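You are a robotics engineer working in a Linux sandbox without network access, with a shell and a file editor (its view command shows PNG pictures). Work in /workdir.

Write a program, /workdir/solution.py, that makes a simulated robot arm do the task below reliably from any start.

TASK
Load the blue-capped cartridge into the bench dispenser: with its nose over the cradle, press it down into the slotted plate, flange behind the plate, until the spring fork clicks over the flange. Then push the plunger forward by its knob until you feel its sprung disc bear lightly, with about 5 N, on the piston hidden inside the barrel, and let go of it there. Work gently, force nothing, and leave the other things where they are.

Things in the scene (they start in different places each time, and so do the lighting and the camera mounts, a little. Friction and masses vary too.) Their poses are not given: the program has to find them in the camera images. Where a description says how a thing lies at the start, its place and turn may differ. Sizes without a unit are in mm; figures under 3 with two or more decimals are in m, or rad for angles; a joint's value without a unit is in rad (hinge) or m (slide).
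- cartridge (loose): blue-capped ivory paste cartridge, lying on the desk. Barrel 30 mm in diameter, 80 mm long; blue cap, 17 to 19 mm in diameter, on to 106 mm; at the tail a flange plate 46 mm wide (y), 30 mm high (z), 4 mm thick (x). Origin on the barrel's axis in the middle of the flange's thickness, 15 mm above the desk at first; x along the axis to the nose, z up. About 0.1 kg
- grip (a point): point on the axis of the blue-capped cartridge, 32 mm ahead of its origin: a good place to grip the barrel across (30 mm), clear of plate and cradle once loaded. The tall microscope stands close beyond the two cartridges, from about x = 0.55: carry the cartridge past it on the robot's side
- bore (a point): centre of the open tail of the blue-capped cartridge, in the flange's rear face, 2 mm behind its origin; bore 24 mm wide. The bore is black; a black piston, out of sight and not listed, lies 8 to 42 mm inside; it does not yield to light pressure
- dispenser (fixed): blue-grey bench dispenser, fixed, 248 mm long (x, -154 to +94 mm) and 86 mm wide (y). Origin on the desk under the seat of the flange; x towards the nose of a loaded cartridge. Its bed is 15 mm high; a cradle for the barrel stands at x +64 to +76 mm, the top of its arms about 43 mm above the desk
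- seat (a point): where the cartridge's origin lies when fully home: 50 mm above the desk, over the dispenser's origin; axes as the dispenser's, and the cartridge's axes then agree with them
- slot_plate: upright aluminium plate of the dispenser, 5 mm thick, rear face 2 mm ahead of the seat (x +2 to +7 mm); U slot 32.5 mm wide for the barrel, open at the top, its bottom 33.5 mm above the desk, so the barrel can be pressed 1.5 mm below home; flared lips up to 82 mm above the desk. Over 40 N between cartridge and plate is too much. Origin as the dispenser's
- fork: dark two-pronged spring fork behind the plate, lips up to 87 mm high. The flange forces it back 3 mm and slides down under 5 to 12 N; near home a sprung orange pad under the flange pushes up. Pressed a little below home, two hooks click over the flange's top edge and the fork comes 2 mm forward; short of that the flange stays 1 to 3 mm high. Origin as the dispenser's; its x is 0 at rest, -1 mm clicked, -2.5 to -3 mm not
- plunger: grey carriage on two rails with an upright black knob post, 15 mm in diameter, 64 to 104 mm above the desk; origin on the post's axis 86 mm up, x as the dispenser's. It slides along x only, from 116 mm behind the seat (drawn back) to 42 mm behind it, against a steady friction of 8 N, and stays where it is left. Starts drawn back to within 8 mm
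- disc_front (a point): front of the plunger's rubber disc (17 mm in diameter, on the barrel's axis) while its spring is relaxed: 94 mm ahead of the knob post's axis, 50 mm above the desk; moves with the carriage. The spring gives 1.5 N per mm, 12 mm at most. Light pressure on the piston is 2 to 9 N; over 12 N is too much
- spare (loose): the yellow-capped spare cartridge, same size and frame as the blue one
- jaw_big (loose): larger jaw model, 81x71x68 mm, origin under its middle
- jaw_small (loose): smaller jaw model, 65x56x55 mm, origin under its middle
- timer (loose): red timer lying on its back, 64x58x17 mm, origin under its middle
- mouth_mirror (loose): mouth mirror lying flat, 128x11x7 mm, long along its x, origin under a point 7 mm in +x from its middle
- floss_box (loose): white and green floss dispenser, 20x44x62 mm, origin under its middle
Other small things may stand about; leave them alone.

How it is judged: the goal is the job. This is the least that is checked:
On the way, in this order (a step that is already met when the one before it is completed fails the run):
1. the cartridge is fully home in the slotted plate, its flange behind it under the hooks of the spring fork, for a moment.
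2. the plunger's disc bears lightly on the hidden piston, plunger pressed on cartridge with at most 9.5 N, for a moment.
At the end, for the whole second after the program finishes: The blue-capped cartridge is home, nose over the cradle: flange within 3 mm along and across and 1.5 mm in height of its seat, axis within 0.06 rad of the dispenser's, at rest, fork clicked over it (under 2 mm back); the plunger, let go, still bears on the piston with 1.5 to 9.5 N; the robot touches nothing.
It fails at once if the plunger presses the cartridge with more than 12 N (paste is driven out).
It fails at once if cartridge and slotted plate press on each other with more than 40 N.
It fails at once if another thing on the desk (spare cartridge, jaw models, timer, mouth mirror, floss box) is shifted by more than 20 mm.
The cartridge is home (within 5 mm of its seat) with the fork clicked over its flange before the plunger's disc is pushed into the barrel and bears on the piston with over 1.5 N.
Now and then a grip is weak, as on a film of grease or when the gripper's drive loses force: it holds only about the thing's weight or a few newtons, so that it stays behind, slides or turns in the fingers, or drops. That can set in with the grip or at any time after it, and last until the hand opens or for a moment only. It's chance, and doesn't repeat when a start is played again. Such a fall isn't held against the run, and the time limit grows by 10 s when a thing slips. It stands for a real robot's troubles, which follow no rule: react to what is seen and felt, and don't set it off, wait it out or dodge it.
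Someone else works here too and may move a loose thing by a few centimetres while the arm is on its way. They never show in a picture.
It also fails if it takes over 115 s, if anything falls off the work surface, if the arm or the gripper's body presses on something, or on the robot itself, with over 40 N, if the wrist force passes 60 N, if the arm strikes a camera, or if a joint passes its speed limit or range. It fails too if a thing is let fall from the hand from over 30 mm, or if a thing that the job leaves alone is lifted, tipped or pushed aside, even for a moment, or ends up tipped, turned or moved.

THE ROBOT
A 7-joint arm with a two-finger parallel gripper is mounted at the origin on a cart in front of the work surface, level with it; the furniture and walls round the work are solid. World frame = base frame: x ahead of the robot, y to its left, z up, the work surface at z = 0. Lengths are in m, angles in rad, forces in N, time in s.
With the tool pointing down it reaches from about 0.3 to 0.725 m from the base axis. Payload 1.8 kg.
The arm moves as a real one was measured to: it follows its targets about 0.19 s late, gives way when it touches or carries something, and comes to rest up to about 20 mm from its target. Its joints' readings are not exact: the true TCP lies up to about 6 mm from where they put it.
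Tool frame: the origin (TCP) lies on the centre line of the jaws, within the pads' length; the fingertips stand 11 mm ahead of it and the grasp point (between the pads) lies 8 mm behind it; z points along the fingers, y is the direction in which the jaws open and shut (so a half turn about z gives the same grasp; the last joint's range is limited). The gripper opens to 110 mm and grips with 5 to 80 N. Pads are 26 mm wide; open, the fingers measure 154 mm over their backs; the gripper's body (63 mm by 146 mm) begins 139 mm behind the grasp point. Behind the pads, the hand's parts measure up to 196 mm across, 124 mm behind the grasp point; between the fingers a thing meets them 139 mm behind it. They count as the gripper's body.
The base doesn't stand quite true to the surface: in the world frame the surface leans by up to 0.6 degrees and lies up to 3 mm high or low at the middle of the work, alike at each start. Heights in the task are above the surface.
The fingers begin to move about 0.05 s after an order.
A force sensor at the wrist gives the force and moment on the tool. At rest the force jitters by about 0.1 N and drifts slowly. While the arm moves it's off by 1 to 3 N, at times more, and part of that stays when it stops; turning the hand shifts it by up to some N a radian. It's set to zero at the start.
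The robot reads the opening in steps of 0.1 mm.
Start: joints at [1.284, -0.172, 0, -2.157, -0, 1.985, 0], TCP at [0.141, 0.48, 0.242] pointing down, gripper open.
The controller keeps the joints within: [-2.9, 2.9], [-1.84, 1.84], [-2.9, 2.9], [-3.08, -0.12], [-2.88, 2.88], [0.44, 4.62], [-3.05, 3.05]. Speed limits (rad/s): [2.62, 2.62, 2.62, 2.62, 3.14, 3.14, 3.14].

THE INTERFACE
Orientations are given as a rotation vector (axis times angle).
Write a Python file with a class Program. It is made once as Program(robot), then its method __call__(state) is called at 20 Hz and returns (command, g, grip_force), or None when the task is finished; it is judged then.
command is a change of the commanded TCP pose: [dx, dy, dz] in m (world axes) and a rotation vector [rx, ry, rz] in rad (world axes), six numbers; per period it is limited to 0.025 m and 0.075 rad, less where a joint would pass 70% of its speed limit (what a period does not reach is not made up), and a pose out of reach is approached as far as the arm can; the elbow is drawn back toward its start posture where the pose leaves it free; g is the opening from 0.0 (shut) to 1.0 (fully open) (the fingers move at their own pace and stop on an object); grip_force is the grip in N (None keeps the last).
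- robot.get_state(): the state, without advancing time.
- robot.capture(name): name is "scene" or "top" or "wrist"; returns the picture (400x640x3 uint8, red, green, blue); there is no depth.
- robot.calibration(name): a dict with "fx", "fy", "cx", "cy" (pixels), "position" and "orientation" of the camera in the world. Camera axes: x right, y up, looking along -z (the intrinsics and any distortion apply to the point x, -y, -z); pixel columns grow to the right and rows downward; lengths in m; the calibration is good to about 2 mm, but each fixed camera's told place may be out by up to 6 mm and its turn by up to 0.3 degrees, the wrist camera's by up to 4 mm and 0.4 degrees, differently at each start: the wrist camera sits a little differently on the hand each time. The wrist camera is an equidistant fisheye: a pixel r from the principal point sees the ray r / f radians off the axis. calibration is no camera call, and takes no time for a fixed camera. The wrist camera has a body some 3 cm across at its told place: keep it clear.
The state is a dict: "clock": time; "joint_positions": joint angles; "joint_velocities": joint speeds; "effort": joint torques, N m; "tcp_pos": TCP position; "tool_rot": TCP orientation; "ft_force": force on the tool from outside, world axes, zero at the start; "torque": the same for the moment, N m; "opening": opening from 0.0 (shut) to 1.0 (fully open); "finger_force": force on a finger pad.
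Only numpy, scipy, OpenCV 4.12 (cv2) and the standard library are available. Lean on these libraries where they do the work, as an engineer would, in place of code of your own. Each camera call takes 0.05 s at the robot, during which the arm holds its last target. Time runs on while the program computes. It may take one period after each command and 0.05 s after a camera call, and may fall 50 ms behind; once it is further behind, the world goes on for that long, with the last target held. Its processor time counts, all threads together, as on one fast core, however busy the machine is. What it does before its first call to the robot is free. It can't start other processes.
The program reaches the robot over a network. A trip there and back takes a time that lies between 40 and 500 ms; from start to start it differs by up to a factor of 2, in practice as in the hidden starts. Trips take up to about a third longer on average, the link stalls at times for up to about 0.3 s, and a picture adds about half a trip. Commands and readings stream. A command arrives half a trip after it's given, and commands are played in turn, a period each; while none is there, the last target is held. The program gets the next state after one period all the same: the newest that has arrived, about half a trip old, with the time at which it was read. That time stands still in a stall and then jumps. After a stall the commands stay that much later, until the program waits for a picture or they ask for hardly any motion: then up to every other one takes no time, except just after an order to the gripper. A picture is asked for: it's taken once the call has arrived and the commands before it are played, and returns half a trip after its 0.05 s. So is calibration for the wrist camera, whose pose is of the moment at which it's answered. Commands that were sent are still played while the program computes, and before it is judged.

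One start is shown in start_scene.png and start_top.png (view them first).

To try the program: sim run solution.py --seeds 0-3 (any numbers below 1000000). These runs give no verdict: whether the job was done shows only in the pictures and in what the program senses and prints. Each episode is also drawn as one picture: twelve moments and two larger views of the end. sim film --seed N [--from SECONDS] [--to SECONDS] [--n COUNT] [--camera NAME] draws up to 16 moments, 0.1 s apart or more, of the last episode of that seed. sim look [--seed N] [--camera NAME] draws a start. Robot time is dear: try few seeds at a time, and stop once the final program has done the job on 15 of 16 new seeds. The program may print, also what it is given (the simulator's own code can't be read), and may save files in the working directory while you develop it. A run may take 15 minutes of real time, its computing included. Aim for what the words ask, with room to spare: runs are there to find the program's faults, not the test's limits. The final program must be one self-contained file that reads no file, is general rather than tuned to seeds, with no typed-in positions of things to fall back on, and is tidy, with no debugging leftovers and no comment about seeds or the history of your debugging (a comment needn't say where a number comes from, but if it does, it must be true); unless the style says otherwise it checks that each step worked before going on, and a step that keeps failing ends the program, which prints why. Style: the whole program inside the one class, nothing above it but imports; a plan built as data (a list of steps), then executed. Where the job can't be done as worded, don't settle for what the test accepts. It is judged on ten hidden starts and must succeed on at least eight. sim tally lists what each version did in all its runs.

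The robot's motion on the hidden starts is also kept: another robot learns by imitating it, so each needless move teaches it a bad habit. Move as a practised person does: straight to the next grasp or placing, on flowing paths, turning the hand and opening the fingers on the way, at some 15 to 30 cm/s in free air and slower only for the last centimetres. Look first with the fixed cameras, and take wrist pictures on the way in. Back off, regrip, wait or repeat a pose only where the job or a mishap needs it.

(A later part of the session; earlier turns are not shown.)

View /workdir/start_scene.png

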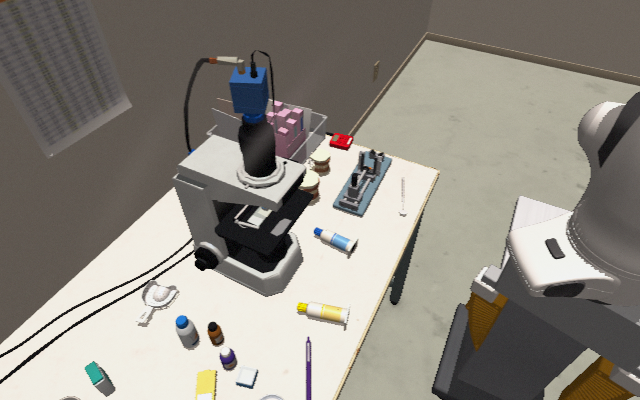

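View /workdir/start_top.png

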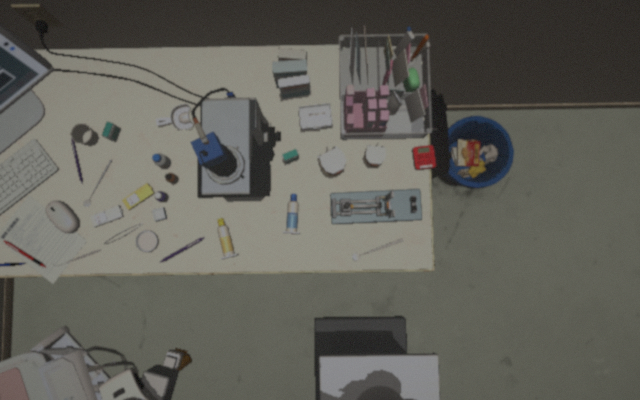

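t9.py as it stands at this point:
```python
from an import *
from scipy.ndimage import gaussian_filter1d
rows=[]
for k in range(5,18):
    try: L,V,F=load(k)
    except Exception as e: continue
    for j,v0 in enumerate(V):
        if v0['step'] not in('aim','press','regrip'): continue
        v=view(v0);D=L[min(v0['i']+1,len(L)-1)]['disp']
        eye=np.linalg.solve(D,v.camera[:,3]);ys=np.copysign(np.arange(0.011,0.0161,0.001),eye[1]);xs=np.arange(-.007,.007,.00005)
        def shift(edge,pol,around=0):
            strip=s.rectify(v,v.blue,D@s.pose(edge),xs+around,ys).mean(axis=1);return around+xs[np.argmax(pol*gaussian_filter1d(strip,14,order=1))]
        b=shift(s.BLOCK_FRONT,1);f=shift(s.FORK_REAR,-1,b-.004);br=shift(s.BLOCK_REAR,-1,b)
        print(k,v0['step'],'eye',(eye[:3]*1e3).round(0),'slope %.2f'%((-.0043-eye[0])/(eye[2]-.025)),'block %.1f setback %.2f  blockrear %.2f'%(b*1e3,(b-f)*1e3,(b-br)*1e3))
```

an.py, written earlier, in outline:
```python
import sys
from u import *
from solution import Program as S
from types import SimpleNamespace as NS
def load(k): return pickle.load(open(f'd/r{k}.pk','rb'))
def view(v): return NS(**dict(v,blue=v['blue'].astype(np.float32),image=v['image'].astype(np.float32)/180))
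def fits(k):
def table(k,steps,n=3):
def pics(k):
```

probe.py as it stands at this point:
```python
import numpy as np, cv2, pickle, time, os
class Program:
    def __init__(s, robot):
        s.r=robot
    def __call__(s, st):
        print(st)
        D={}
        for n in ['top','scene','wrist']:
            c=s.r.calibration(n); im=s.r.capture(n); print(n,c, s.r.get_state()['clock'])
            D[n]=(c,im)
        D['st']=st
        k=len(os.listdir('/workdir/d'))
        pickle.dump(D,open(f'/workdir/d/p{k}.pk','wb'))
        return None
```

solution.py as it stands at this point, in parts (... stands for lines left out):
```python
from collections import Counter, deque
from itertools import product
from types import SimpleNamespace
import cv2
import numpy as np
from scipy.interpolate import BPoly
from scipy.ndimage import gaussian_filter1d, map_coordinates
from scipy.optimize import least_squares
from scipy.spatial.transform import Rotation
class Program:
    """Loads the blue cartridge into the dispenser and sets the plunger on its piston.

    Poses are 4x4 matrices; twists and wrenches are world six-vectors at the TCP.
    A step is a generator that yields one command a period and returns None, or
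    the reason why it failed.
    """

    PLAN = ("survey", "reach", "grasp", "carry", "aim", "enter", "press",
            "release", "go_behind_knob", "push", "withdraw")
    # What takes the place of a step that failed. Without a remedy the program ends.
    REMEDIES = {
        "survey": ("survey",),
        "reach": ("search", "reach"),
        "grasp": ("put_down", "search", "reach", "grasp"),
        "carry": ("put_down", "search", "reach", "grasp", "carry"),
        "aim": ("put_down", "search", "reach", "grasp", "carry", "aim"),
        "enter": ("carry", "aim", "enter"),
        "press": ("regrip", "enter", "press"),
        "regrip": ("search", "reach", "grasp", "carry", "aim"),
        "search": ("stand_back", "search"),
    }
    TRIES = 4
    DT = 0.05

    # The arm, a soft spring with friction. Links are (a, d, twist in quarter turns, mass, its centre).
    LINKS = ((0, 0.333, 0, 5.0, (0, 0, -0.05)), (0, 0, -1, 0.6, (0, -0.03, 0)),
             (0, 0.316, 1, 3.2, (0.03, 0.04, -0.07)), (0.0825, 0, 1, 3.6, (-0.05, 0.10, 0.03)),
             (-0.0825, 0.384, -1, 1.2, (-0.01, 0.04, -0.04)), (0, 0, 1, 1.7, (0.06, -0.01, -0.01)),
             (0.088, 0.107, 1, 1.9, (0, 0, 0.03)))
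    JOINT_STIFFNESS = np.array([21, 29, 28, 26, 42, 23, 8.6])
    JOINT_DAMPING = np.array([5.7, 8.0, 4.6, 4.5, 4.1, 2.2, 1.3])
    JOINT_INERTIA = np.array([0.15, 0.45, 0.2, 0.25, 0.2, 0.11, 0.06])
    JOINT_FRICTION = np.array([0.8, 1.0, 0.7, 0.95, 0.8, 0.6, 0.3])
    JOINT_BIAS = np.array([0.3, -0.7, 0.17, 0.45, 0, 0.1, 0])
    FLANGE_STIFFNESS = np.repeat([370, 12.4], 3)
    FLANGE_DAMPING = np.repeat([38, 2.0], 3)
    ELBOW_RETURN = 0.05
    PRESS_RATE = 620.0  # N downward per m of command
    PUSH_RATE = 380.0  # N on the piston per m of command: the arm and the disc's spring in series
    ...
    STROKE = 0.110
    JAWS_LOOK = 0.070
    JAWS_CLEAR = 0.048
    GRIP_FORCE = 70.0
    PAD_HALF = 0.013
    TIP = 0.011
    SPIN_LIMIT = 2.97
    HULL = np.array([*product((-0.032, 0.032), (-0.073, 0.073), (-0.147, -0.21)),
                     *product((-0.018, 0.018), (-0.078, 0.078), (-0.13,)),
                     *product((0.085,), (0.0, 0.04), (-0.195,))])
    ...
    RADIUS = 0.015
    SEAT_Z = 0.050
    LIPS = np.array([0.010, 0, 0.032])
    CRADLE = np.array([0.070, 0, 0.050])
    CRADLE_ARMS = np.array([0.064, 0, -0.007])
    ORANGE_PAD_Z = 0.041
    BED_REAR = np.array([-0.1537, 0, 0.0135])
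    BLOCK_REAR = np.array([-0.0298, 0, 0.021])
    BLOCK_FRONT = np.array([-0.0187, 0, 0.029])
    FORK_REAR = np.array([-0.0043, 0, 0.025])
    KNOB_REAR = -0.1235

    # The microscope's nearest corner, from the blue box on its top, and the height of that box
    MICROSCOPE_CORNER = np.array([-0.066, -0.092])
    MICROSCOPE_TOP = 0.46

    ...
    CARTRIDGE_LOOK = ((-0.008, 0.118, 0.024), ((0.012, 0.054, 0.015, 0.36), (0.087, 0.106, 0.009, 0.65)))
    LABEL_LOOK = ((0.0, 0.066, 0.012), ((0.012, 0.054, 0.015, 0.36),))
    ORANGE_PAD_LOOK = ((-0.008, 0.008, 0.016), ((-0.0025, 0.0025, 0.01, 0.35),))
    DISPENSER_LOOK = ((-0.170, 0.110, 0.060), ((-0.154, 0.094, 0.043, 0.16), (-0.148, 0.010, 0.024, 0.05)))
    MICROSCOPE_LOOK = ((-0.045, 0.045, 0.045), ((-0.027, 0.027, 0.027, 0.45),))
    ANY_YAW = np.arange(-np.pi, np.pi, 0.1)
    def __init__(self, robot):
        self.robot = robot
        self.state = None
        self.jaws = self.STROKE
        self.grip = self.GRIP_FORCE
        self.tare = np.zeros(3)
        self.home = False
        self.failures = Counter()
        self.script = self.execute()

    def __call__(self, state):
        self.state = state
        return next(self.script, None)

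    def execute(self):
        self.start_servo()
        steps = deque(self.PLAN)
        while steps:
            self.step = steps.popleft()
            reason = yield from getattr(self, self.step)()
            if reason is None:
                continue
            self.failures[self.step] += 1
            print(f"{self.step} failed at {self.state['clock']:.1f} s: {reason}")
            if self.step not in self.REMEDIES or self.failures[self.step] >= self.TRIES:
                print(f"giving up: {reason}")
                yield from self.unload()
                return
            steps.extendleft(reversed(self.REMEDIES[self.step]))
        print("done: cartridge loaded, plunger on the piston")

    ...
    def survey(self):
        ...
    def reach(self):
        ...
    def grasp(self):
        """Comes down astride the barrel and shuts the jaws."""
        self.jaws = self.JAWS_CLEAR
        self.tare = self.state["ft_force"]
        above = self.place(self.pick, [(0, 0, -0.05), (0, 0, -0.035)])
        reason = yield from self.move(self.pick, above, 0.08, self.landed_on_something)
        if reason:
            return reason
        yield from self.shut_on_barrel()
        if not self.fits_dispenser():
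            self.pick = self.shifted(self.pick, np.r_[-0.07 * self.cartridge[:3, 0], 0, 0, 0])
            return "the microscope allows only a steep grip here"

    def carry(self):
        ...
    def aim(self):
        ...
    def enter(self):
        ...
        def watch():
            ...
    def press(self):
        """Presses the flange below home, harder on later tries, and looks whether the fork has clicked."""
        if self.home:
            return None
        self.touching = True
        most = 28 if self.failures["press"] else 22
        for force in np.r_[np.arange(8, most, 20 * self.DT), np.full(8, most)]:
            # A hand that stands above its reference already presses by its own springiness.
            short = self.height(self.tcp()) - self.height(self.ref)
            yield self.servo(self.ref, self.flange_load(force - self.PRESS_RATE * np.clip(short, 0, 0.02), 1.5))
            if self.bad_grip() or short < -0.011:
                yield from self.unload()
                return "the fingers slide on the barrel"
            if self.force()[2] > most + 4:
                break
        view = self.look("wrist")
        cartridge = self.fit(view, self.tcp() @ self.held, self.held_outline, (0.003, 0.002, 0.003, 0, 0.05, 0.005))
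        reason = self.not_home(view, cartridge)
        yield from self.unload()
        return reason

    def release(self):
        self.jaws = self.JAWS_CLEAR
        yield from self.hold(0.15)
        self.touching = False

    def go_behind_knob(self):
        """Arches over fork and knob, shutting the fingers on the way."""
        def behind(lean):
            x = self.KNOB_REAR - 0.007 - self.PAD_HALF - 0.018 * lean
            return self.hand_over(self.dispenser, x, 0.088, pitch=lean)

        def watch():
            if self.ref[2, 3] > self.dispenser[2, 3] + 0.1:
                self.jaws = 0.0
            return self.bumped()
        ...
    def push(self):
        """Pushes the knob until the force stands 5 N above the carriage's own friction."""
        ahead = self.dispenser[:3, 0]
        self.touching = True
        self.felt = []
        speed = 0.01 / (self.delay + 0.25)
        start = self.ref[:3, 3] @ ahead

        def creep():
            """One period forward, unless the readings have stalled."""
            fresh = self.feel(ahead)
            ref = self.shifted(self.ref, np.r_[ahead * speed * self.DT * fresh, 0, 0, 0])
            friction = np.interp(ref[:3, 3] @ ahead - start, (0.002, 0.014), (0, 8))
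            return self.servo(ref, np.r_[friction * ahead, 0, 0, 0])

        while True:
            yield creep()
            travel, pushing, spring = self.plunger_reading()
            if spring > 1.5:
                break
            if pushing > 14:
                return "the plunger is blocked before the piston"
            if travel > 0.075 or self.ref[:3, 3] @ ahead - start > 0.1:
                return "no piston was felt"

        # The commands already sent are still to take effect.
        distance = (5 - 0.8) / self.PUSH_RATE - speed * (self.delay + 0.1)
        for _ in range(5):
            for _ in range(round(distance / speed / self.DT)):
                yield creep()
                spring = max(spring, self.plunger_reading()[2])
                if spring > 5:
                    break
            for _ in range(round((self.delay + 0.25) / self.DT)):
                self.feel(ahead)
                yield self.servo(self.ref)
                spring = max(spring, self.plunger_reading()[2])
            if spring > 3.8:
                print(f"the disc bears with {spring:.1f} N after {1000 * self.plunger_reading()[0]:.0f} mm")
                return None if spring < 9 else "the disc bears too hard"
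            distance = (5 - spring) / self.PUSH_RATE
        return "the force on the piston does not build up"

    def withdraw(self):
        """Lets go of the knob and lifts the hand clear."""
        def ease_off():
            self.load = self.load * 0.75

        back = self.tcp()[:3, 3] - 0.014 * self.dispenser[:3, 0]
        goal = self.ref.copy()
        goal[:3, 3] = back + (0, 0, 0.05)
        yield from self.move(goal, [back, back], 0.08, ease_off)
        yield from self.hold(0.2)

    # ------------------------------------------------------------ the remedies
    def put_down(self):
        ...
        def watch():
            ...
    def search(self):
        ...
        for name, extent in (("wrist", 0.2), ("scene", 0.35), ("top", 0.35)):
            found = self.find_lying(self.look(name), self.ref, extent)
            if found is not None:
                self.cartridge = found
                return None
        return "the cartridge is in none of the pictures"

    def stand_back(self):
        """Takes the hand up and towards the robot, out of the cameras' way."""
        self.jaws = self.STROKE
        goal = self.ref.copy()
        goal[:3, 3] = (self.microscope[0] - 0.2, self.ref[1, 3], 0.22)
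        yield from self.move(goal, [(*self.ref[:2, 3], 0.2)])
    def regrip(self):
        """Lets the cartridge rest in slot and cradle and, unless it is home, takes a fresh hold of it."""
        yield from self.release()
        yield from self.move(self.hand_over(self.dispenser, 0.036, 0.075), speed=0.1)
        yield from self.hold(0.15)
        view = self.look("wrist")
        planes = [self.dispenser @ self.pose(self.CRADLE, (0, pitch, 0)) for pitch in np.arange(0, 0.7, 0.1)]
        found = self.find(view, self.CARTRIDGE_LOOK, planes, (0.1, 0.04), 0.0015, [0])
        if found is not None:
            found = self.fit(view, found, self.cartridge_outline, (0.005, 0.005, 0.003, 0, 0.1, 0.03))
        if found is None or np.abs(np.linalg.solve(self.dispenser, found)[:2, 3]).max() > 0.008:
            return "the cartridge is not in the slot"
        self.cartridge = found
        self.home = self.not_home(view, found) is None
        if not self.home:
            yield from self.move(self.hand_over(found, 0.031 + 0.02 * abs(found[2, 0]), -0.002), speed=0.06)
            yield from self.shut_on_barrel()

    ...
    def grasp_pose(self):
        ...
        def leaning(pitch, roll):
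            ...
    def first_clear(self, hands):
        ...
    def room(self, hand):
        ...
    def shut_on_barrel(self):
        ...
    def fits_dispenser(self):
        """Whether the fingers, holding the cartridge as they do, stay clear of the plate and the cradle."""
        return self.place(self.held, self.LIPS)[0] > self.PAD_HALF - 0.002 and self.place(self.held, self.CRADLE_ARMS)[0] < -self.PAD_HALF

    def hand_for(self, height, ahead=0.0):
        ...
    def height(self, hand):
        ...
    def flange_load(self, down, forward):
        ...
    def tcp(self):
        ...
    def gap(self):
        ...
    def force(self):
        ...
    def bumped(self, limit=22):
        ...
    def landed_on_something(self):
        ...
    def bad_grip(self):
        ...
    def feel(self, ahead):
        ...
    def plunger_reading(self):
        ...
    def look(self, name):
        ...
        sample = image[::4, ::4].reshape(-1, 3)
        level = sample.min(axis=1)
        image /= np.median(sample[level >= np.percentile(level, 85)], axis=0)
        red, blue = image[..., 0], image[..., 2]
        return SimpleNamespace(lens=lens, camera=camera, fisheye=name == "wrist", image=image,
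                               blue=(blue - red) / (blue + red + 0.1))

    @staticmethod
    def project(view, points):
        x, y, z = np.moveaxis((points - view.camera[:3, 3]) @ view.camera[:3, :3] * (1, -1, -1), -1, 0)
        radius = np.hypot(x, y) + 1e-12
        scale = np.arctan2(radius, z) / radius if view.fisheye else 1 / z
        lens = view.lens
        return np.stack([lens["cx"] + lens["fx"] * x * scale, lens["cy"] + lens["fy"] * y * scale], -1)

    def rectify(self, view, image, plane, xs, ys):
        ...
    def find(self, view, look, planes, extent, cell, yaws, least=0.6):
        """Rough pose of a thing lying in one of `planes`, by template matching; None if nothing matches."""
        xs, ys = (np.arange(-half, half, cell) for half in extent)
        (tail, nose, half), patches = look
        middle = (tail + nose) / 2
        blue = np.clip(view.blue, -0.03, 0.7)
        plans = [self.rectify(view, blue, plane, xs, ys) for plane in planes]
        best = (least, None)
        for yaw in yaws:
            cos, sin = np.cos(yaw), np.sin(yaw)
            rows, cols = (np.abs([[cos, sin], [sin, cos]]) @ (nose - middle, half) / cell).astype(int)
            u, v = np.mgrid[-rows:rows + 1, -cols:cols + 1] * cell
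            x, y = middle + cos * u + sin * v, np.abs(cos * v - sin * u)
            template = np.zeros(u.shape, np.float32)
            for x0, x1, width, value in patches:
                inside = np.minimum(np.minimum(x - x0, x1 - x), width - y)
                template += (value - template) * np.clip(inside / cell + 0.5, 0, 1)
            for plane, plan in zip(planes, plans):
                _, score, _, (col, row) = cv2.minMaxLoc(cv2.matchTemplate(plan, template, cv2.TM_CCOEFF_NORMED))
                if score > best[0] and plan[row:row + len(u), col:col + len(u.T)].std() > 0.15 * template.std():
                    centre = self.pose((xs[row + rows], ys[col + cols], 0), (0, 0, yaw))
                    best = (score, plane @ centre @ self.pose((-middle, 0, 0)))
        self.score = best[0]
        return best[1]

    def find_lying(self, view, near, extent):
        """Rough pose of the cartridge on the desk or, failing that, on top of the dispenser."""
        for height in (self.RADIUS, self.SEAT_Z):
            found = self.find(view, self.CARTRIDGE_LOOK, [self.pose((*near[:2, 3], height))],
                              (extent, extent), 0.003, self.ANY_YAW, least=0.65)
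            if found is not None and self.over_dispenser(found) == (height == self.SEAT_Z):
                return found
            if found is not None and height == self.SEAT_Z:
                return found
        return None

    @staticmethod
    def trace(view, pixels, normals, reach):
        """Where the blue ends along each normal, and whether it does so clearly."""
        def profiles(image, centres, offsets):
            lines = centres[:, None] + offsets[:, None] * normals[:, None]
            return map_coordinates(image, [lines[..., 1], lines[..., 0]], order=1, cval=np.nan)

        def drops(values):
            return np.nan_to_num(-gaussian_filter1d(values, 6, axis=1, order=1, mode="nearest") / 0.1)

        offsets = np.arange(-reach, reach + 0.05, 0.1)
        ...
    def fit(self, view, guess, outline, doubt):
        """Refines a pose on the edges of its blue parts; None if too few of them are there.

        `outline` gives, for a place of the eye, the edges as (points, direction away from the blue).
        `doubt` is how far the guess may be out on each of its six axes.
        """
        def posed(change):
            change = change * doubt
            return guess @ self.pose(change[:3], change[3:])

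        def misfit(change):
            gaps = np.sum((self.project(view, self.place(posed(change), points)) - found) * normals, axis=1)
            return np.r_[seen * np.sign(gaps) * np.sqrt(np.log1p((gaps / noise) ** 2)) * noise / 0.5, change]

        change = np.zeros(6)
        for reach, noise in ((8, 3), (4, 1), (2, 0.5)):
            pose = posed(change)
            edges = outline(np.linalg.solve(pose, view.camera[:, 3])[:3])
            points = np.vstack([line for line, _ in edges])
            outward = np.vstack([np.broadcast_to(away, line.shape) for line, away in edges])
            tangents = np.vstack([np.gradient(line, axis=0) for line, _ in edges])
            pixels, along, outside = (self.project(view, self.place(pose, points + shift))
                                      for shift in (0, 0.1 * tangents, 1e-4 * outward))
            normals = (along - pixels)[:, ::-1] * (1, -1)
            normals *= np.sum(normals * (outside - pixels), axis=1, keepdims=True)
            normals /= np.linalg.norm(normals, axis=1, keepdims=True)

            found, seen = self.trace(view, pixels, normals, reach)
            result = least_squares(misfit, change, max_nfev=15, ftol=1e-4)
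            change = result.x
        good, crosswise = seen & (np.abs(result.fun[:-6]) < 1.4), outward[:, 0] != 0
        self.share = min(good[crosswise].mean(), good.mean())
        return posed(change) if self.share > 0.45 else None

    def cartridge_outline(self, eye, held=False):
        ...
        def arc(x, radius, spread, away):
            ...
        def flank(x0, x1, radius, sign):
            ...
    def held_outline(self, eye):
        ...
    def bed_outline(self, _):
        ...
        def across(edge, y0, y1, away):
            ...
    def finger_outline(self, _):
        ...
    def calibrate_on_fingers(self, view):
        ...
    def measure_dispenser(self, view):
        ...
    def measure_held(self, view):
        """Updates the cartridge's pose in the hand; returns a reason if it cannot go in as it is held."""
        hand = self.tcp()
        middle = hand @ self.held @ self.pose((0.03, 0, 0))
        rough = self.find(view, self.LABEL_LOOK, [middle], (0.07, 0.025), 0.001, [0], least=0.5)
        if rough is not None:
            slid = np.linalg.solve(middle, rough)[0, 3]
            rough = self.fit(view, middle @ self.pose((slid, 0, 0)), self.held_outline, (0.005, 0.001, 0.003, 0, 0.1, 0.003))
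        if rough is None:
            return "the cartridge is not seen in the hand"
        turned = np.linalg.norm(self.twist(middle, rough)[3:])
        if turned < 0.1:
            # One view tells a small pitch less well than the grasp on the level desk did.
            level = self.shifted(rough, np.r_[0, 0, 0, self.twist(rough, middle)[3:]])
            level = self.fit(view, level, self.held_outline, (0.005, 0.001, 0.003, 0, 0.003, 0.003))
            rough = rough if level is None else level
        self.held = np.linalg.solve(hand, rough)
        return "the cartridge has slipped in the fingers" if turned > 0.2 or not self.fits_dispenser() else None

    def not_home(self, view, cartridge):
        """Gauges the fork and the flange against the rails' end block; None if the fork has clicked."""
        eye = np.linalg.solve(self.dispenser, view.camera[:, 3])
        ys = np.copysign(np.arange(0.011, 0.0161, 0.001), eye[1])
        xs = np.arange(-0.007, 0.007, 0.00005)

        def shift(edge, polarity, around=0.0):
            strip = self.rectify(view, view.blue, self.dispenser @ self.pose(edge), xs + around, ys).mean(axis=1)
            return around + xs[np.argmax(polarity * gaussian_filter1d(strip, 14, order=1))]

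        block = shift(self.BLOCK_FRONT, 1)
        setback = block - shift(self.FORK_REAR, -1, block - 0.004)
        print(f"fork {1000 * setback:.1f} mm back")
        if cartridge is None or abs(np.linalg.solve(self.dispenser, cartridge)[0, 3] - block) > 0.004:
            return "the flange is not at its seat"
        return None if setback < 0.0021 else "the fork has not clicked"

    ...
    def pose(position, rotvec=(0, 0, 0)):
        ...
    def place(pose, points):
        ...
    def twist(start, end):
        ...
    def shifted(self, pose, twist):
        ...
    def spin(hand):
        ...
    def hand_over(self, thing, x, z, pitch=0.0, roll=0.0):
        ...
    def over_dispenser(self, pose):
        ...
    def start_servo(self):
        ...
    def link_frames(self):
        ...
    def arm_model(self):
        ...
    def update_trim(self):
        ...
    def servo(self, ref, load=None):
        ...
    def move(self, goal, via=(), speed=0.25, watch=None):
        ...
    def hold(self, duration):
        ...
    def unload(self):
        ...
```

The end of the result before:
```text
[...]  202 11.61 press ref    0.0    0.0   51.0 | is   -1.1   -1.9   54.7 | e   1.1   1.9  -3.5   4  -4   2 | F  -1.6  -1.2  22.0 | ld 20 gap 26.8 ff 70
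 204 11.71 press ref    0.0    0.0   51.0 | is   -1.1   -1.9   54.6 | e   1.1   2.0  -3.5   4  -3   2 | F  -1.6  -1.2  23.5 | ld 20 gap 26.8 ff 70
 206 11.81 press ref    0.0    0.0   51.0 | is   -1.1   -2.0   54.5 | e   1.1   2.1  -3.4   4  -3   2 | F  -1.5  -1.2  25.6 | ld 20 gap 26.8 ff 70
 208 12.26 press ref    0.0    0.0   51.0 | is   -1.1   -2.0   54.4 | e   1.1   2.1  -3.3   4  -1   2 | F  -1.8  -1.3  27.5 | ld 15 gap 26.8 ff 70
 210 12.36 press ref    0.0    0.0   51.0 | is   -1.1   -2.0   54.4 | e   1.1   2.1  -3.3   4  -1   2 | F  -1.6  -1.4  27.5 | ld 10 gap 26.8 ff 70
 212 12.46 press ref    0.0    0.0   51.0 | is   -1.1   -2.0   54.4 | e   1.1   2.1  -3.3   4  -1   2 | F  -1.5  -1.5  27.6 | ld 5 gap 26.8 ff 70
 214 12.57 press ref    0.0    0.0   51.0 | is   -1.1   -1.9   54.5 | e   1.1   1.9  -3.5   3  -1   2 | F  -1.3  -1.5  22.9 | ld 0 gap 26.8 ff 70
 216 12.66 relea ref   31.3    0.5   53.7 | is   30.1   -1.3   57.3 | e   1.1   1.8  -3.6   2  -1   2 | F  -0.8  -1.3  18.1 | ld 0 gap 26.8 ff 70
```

```bash
cd /workdir && cp solution.py v7.py && python3 - <<'E'
p=open('solution.py').read()
def rep(a,b,n=1):
    global p
    assert p.count(a)==n,(a,p.count(a));p=p.replace(a,b)
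rep('''    PLAN = ("survey", "reach", "grasp", "carry", "aim", "enter", "press",
            "release", "go_behind_knob", "push", "withdraw")''','''    PLAN = ["survey", "reach", "grasp", "carry", "aim", "enter", "press",
            "release", "go_behind_knob", "push", "withdraw"]''')
a=p.index('    REMEDIES = {');b=p.index('    TRIES')
p=p[:a]+p[a:b].replace('",)','")').replace('(','[').replace(')',']')+p[b:]
rep('FORK_REAR = np.array([-0.0043, 0, 0.025])','FORK_REAR = np.array([-0.0034, 0, 0.020])')
rep('''        self.tare = np.zeros(3)
        self.home = False
''','''        self.tare = np.zeros(3)
        self.lens = self.told_mount = self.mount = None  # the wrist camera
        self.cartridge = self.dispenser = self.microscope = None  # as last seen
        self.pick = None  # the hand's pose for the grasp
        self.held = None  # the cartridge's pose in the hand
        self.shut_at = 0.0
        self.home = False
        self.felt = []
''')
rep('''            self.step = steps.popleft()
            reason = yield from getattr(self, self.step)()''','''            step = steps.popleft()
            reason = yield from getattr(self, step)()''')
p=p.replace('self.step]','step]').replace('{self.step}','{step}').replace('if self.step not','if step not')
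rep('        self.score = best[0]\n','')
rep('''        self.share = min(good[crosswise].mean(), good.mean())
        return posed(change) if self.share > 0.45 else None''','''        return posed(change) if min(good[crosswise].mean(), good.mean()) > 0.45 else None''')
rep('''        print(f"fork {1000 * setback:.1f} mm back")\n''','')
rep('''None if setback < 0.0021 else "the fork has not clicked"''','''None if setback < 0.0021 else f"the fork has not clicked: it stands {1000 * setback:.1f} mm back"''')
rep('''        self.touching = True
        self.felt = []
''','''        self.touching, self.tare = True, self.state["ft_force"]
''')
rep('''    def release(self):
        self.jaws = self.JAWS_CLEAR
        yield from self.hold(0.15)
        self.touching = False
''','''    def release(self):
        """Opens the jaws until they are clear of the barrel."""
        self.jaws = self.JAWS_CLEAR
        for _ in range(round(2 / self.DT)):
            yield self.servo(self.ref)
            if self.gap() > 2 * self.RADIUS:
                self.touching = False
                return None
        return "the jaws do not open"
''')
rep('''        yield from self.move(goal, [back, back], 0.08, ease_off)
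        yield from self.hold(0.2)
''','''        yield from self.move(goal, [back, back], 0.08, ease_off)
        yield from self.hold(0.2)
        return self.bumped(6)
''')
rep('''        return self.place(self.held, self.LIPS)[0] > self.PAD_HALF - 0.002 and self.place(self.held, self.CRADLE_ARMS)[0] < -self.PAD_HALF
''','''        lips, cradle = self.place(self.held, [self.LIPS, self.CRADLE_ARMS])[:, 0]
        return lips > self.PAD_HALF - 0.002 and cradle < -self.PAD_HALF
''')
rep('''            if found is not None and self.over_dispenser(found) == (height == self.SEAT_Z):
                return found
            if found is not None and height == self.SEAT_Z:
                return found
''','''            if found is not None and (height == self.SEAT_Z or not self.over_dispenser(found)):
                return found
''')
rep('''            slid = np.linalg.solve(middle, rough)[0, 3]
            rough = self.fit(view, middle @ self.pose((slid, 0, 0)), self.held_outline, (0.005, 0.001, 0.003, 0, 0.1, 0.003))
''','''            slid = middle @ self.pose((np.linalg.solve(middle, rough)[0, 3], 0, 0))
            rough = self.fit(view, slid, self.held_outline, (0.005, 0.001, 0.003, 0, 0.1, 0.003))
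''')
rep('''        """Comes down astride the barrel and shuts the jaws."""''','''        """Comes down astride the barrel and shuts the jaws; `carry` watches whether they hold."""''')
rep('"the microscope allows only a steep grip here"','"so near the microscope the grip is too steep to load with: the cartridge must be drawn out"')
open('solution.py','w').write(p)
E
awk 'length>120{print FILENAME":"FNR": "length}' solution.py; python3 -m pyflakes solution.py 2>&1 | head; for c in $(grep -oE '^    [A-Z_]+ =' solution.py | tr -d ' ='); do n=$(grep -c "self.$c\b" solution.py); [ $n = 0 ] && echo unused $c; done
cat > dbg.txt <<'E'


import pickle, os, time
Base = Program
class Program(Base):
    def __init__(s, robot):
        Base.__init__(s, robot); s.L=[]; s.V=[]; s.F=[]; s.step=''; s.n=0; s.count={}
        for name in set(s.PLAN+['put_down','search','stand_back','regrip']):
            def w(name=name,f=getattr(s,name)):
                s.step=name; s.n=0; s.count[name]=s.count.get(name,0)+1
                return f()
            setattr(s,name,w)
    def inject(s,out): return out
    def fake(s,st): return st
    def __call__(s, st):
        try: out=Base.__call__(s, s.fake(st))
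        except Exception:
            import traceback; print(traceback.format_exc()); out=None
        s.n+=1
        if out is not None: out=s.inject(out)
        s.L.append(dict(st=s.state,step=s.step,ref=s.ref,sent=s.sent,err=s.error,trim=s.trim,load=s.load,sl=s.sliding,tare=s.tare,jaws=s.jaws,disp=s.dispenser,held=s.held))
        if out is None or len(s.L)%2000==0:
            k=len([f for f in os.listdir('/workdir/d') if f[0]=='r'])
            print('log',k,'delay %.2f'%s.delay)
            pickle.dump((s.L,s.V,s.F),open(f'/workdir/d/r{k}.pk','wb'))
        return out
    def look(s,name):
        v=Base.look(s,name); s.V.append(dict(vars(v),image=(v.image*180).clip(0,255).astype(np.uint8),blue=v.blue.astype(np.float16),name=name,step=s.step,st=s.state,i=len(s.L))); return v
    def find(s,*a,**k):
        r=Base.find(s,*a,**k); s.F.append((len(s.V)-1,'find',r,0)); return r
    def fit(s,v,g,o,*a,**k):
        r=Base.fit(s,v,g,o,*a,**k); s.F.append((len(s.V)-1,o.__name__,r,0,g)); return r
E
python3 t9.py | grep -v '^5' | awk '{print $1,$2,$(NF-6),$(NF-4),$(NF-2)}' | column -c 160
```

```text
bash: column: command not found
```

```bash
cd /workdir && python3 t9.py | grep -v '^5' | sed 's/eye.*slope/slope/; s/blockrear.*//'
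cat > inj.txt <<'E'
    def inject(s,out):
        mode,at=MODES[s.k0%len(MODES)]
        if s.count.get(s.step)==1 and s.step==mode.split(':')[0] and not getattr(s,'over',0):
            if s.n==at: print('INJECT',mode,at,'t=%.1f'%s.state['clock'],s.ref[:3,3].round(3))
            if at<=s.n<at+8: return out[0],(0.036 if mode.endswith('drop') else 0.0300)/.11,out[2]
        return out
    def fake(s,st):
        if not hasattr(s,'k0'): s.k0=len([f for f in os.listdir('/workdir/d') if f[0]=='r'])-18
        if s.jaws==0 and 0.02<st['opening']*.11: st=dict(st,finger_force=s.grip,opening=min(st['opening'],.028/.11))
        return st
MODES=[('carry:drop',14),('carry:drop',28),('carry:drop',42),('enter:drop',16),('carry:slip',20),('enter:drop',34)]
E
cat solution.py dbg.txt inj.txt > inj.py; sim run inj.py --seeds 20
```

```text
6 aim slope 0.09 block -0.4 setback -0.15  
6 press slope 0.12 block -1.8 setback 1.10  
7 aim slope 0.08 block -0.8 setback -0.65  
7 press slope 0.12 block -2.3 setback 3.10  
7 press slope 0.12 block -0.9 setback 3.40  
7 regrip slope 0.09 block -0.9 setback 0.75  
7 regrip slope 0.09 block 0.3 setback 0.75  
7 press slope 0.13 block -0.3 setback 0.80  
8 aim slope 0.10 block -0.2 setback 0.10  
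8 press slope 0.13 block -1.3 setback 1.25  
9 aim slope 0.16 block -0.3 setback -0.80  
9 press slope 0.21 block -2.3 setback 0.20  
10 aim slope 0.10 block -0.2 setback -0.05  
10 press slope 0.14 block -1.8 setback 1.15  
11 aim slope 0.10 block -0.2 setback 0.20  
11 press slope 0.13 block -1.2 setback 1.30  
12 aim slope 0.10 block -0.5 setback -0.60  
12 press slope 0.13 block -2.2 setback 1.00  
13 aim slope 0.26 block 0.3 setback 0.10  
13 press slope 0.37 block -0.6 setback 1.30  
13 regrip slope 0.12 block -1.8 setback 1.40  
14 aim slope 0.11 block -0.0 setback 0.40  
14 press slope 0.14 block -1.7 setback 1.40  
15 aim slope 0.34 block 0.3 setback -0.20  
15 press slope 0.47 block -0.4 setback 1.10  
15 regrip slope 0.13 block -1.8 setback 0.75  
16 aim slope 0.08 block -0.4 setback -0.40  
16 press slope 0.14 block -1.1 setback 1.25  
17 aim slope 0.09 block -0.4 setback -0.55  
17 press slope 0.12 block -1.5 setback 0.80  
seed 20: ran (30.77 s, 1.06 s of it while the program computed)
  peaks (forces smoothed over 0.04 s; joint_speed as a share of its limit): {'wrist_N': 25.98, 'joint_speed': 0.52}; upsets: ['cartridge was moved 26 mm at 2.9 s']
  printed:
    INJECT carry:drop 14 t=7.1 [0.472 0.182 0.109]
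    carry failed at 8.2 s: the barrel is not between the fingers
    the disc bears with 4.0 N after 33 mm
    done: cartridge loaded, plunger on the piston
    log 18 delay 0.45
seed 20 drawn, picture: /workdir/pics/film_21_20.png
1 run
```

View /workdir/pics/film_21_20.png

```bash
cd /workdir && sim run inj.py --seeds 21; sim run inj.py --seeds 22; sim run inj.py --seeds 23
```

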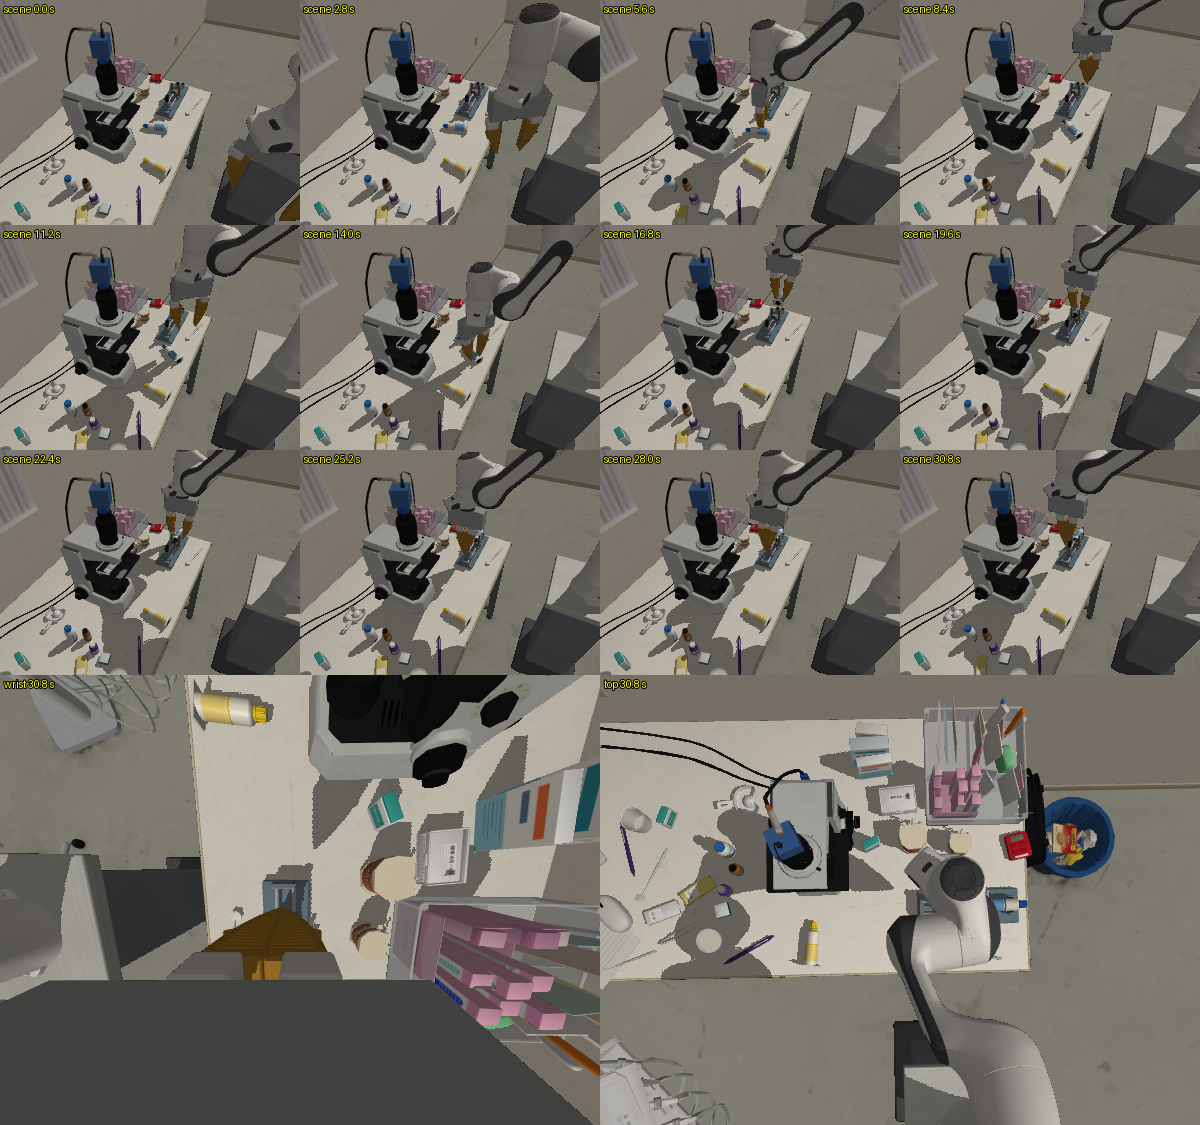

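```text
seed 21: ran (28.52 s, 0.72 s of it while the program computed)
  peaks (forces smoothed over 0.04 s; joint_speed as a share of its limit): {'wrist_N': 26.71, 'joint_speed': 0.5}
  printed:
    INJECT carry:drop 28 t=7.1 [0.477 0.032 0.157]
    carry failed at 8.1 s: the barrel is not between the fingers
    the disc bears with 4.1 N after 34 mm
    done: cartridge loaded, plunger on the piston
    log 19 delay 0.33
seed 21 drawn, picture: /workdir/pics/film_22_21.png
1 run
seed 22: ran (20.32 s, 1.88 s of it while the program computed)
  peaks (forces smoothed over 0.04 s; joint_speed as a share of its limit): {'wrist_N': 3.59, 'joint_speed': 0.52}
  printed:
    INJECT carry:drop 42 t=7.8 [ 0.552 -0.051  0.124]
    aim failed at 8.6 s: the jaws did not shut on the barrel
    search failed at 10.9 s: the cartridge is in none of the pictures
    search failed at 14.0 s: the cartridge is in none of the pictures
    search failed at 16.1 s: the cartridge is in none of the pictures
    search failed at 18.3 s: the cartridge is in none of the pictures
    giving up: the cartridge is in none of the pictures
    log 20 delay 0.36
seed 22 drawn, picture: /workdir/pics/film_23_22.png
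1 run
seed 23: ran (38.38 s, 0.93 s of it while the program computed)
  peaks (forces smoothed over 0.04 s; joint_speed as a share of its limit): {'wrist_N': 24.69, 'joint_speed': 0.53}; upsets: ['cartridge was moved 27 mm at 2.1 s']
  printed:
    INJECT enter:drop 16 t=10.2 [ 0.5   -0.004  0.105]
    enter failed at 11.6 s: the flange is caught on the lips
    carry failed at 11.9 s: the hand met something
    the disc bears with 4.5 N after 46 mm
    done: cartridge loaded, plunger on the piston
    log 21 delay 0.42
seed 23 drawn, picture: /workdir/pics/film_24_23.png
1 run
```

View /workdir/pics/film_23_22.png

View /workdir/pics/film_24_23.png

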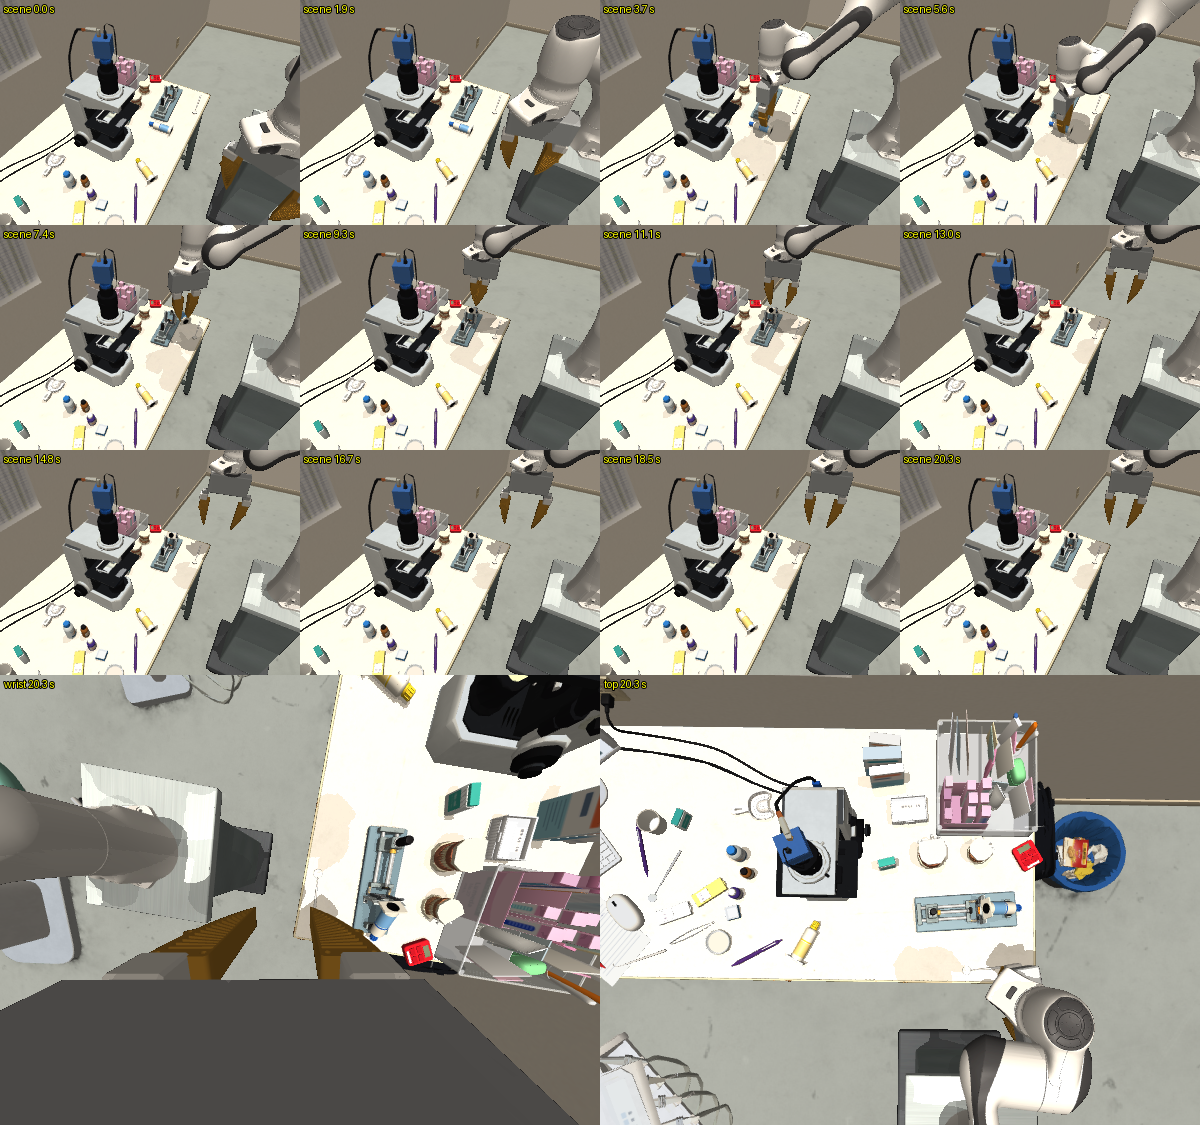

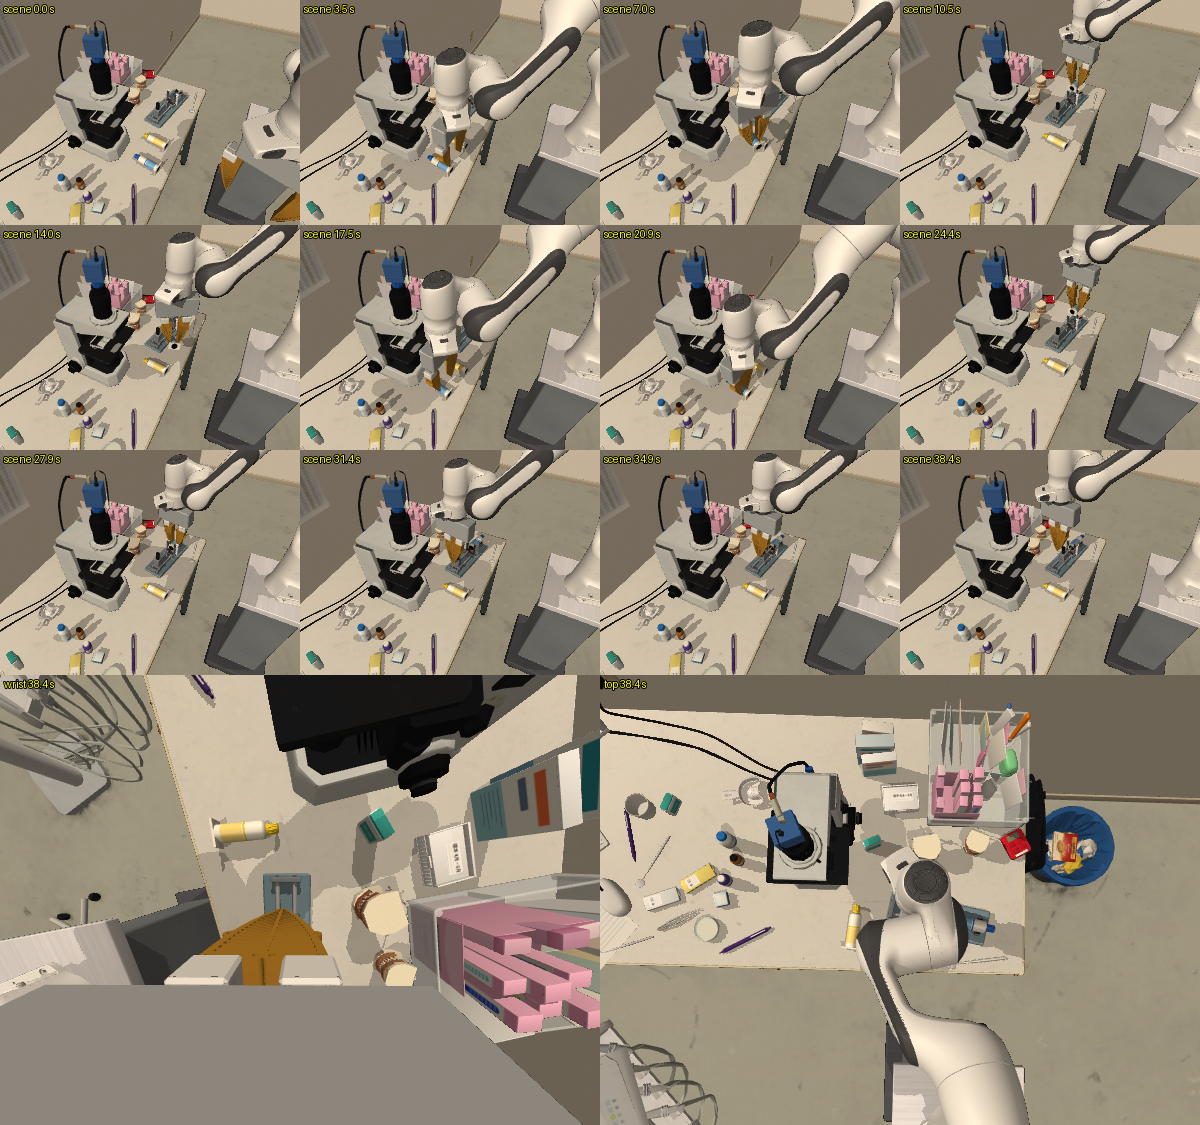

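```bash
cd /workdir && python3 - <<'E'
p=open('solution.py').read()
def rep(a,b,n=1):
    global p
    assert p.count(a)==n,(a,p.count(a));p=p.replace(a,b)
a=p.index('    def find_lying');b=p.index('    @staticmethod\n    def trace')
p=p[:a]+'''    def find_lying(self, view, near, extent):
        """Rough pose of the cartridge on the desk or, failing that, on top of the dispenser."""
        def level(height):
            return self.find(view, self.CARTRIDGE_LOOK, [self.pose((*near[:2, 3], height))],
                             (extent, extent), 0.003, self.ANY_YAW, least=0.65)

        found = level(self.RADIUS)
        if found is None or self.over_dispenser(found):
            found = self.find_in_cradle(view)
        return level(self.SEAT_Z) if found is None else found

    def find_in_cradle(self, view):
        """Rough pose of the cartridge with its nose in the cradle and its tail at any height."""
        planes = [self.dispenser @ self.pose(self.CRADLE, (0, pitch, 0)) for pitch in np.arange(0, 0.95, 0.1)]
        return self.find(view, self.CARTRIDGE_LOOK, planes, (0.11, 0.04), 0.0015, (-0.1, 0, 0.1))

'''+p[b:]
rep('''        planes = [self.dispenser @ self.pose(self.CRADLE, (0, pitch, 0)) for pitch in np.arange(0, 0.7, 0.1)]
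        found = self.find(view, self.CARTRIDGE_LOOK, planes, (0.1, 0.04), 0.0015, [0])
''','''        found = self.find_in_cradle(view)
''')
open('solution.py','w').write(p)
E
cat > t10.py <<'E'
from an import *
import time
for k in (20,7,13,15,19,21):
  L,V,F=load(k)
  for j,v0 in enumerate(V):
    if v0['step'] not in('search','regrip'): continue
    v=view(v0);s.dispenser=D=L[v0['i']]['disp'];t=time.time()
    r=s.find_in_cradle(v);t=time.time()-t
    d=lambda r:None if r is None else ((np.linalg.solve(D,r)[:3,3]*1e3).round(1),R.from_matrix(np.linalg.solve(D,r)[:3,:3]).as_rotvec().round(2))
    f=None if r is None else s.fit(v,r,s.cartridge_outline,(.01,.01,.02,0,.3,.1))
    print(k,j,v0['name'],v0['step'],'%.2f'%t,d(r),d(f))
L,V,F=load(20);v=[v for v in V if v['step']=='search'];cv2.imwrite('m.png',np.vstack([cv2.resize(x['image'][:330,170:450],None,fx=3,fy=3) for x in v[:1]])[...,::-1])
E
python3 t10.py
```

View /workdir/m.png

```text
20 3 wrist search 0.11 (array([27.9,  3.5, 78.8]), array([ 0. ,  0.6, -0. ])) (array([ 9.5,  3.2, 99.7]), array([0.  , 0.59, 0.  ]))
20 4 scene search 0.10 None None
20 5 top search 0.10 None None
20 6 wrist search 0.14 (array([34.1, 14. , 74.6]), array([ 0. ,  0.6, -0. ])) (array([19.6,  7. , 87. ]), array([0.  , 0.56, 0.  ]))
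20 7 scene search 0.22 None None
20 8 top search 0.10 (array([20.5, -1. , 83.9]), array([ 0. ,  0.6, -0. ])) (array([12.9, -0.4, 78.2]), array([0.  , 0.6 , 0.01]))
20 9 wrist search 0.10 (array([32.9, 14. , 75.4]), array([ 0. ,  0.6, -0. ])) (array([18.7,  7.2, 87.1]), array([0.  , 0.55, 0.  ]))
20 10 scene search 0.10 None None
20 11 top search 0.10 (array([20.5,  0.5, 83.9]), array([ 0. ,  0.6, -0. ])) (array([13. ,  0.1, 77.5]), array([0. , 0.6, 0. ]))
20 12 wrist search 0.11 (array([34.1, 14. , 74.6]), array([ 0. ,  0.6, -0. ])) (array([18.9,  7. , 87.4]), array([0.  , 0.56, 0.  ]))
20 13 scene search 0.11 None None
20 14 top search 0.10 (array([20.5, -1. , 83.9]), array([ 0. ,  0.6, -0. ])) (array([12.8, -0.5, 78.8]), array([0.  , 0.6 , 0.01]))
7 5 wrist regrip 0.13 (array([ 7., -4., 50.]), array([ 0., -0., -0.])) (array([ 1. , -2.9, 52.7]), array([-0.  , -0.01, -0.  ]))
7 6 wrist regrip 0.11 (array([ 8.5, -4. , 50. ]), array([ 0., -0., -0.])) (array([ 2.1, -2.5, 52.3]), array([ 0.  , -0.01, -0.  ]))
13 4 wrist regrip 0.10 (array([ 5.5, -5.5, 50. ]), array([ 0., -0.,  0.])) (array([ 0.3, -5.2, 50.8]), array([ 0.  , -0.01, -0.  ]))
15 4 wrist regrip 0.12 (array([ 7. , -5.5, 50. ]), array([ 0., -0., -0.])) (array([-0.3, -4.7, 51.9]), array([ 0.  , -0.02,  0.  ]))
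19 2 wrist search 0.10 None None
21 3 wrist search 0.09 None None
```

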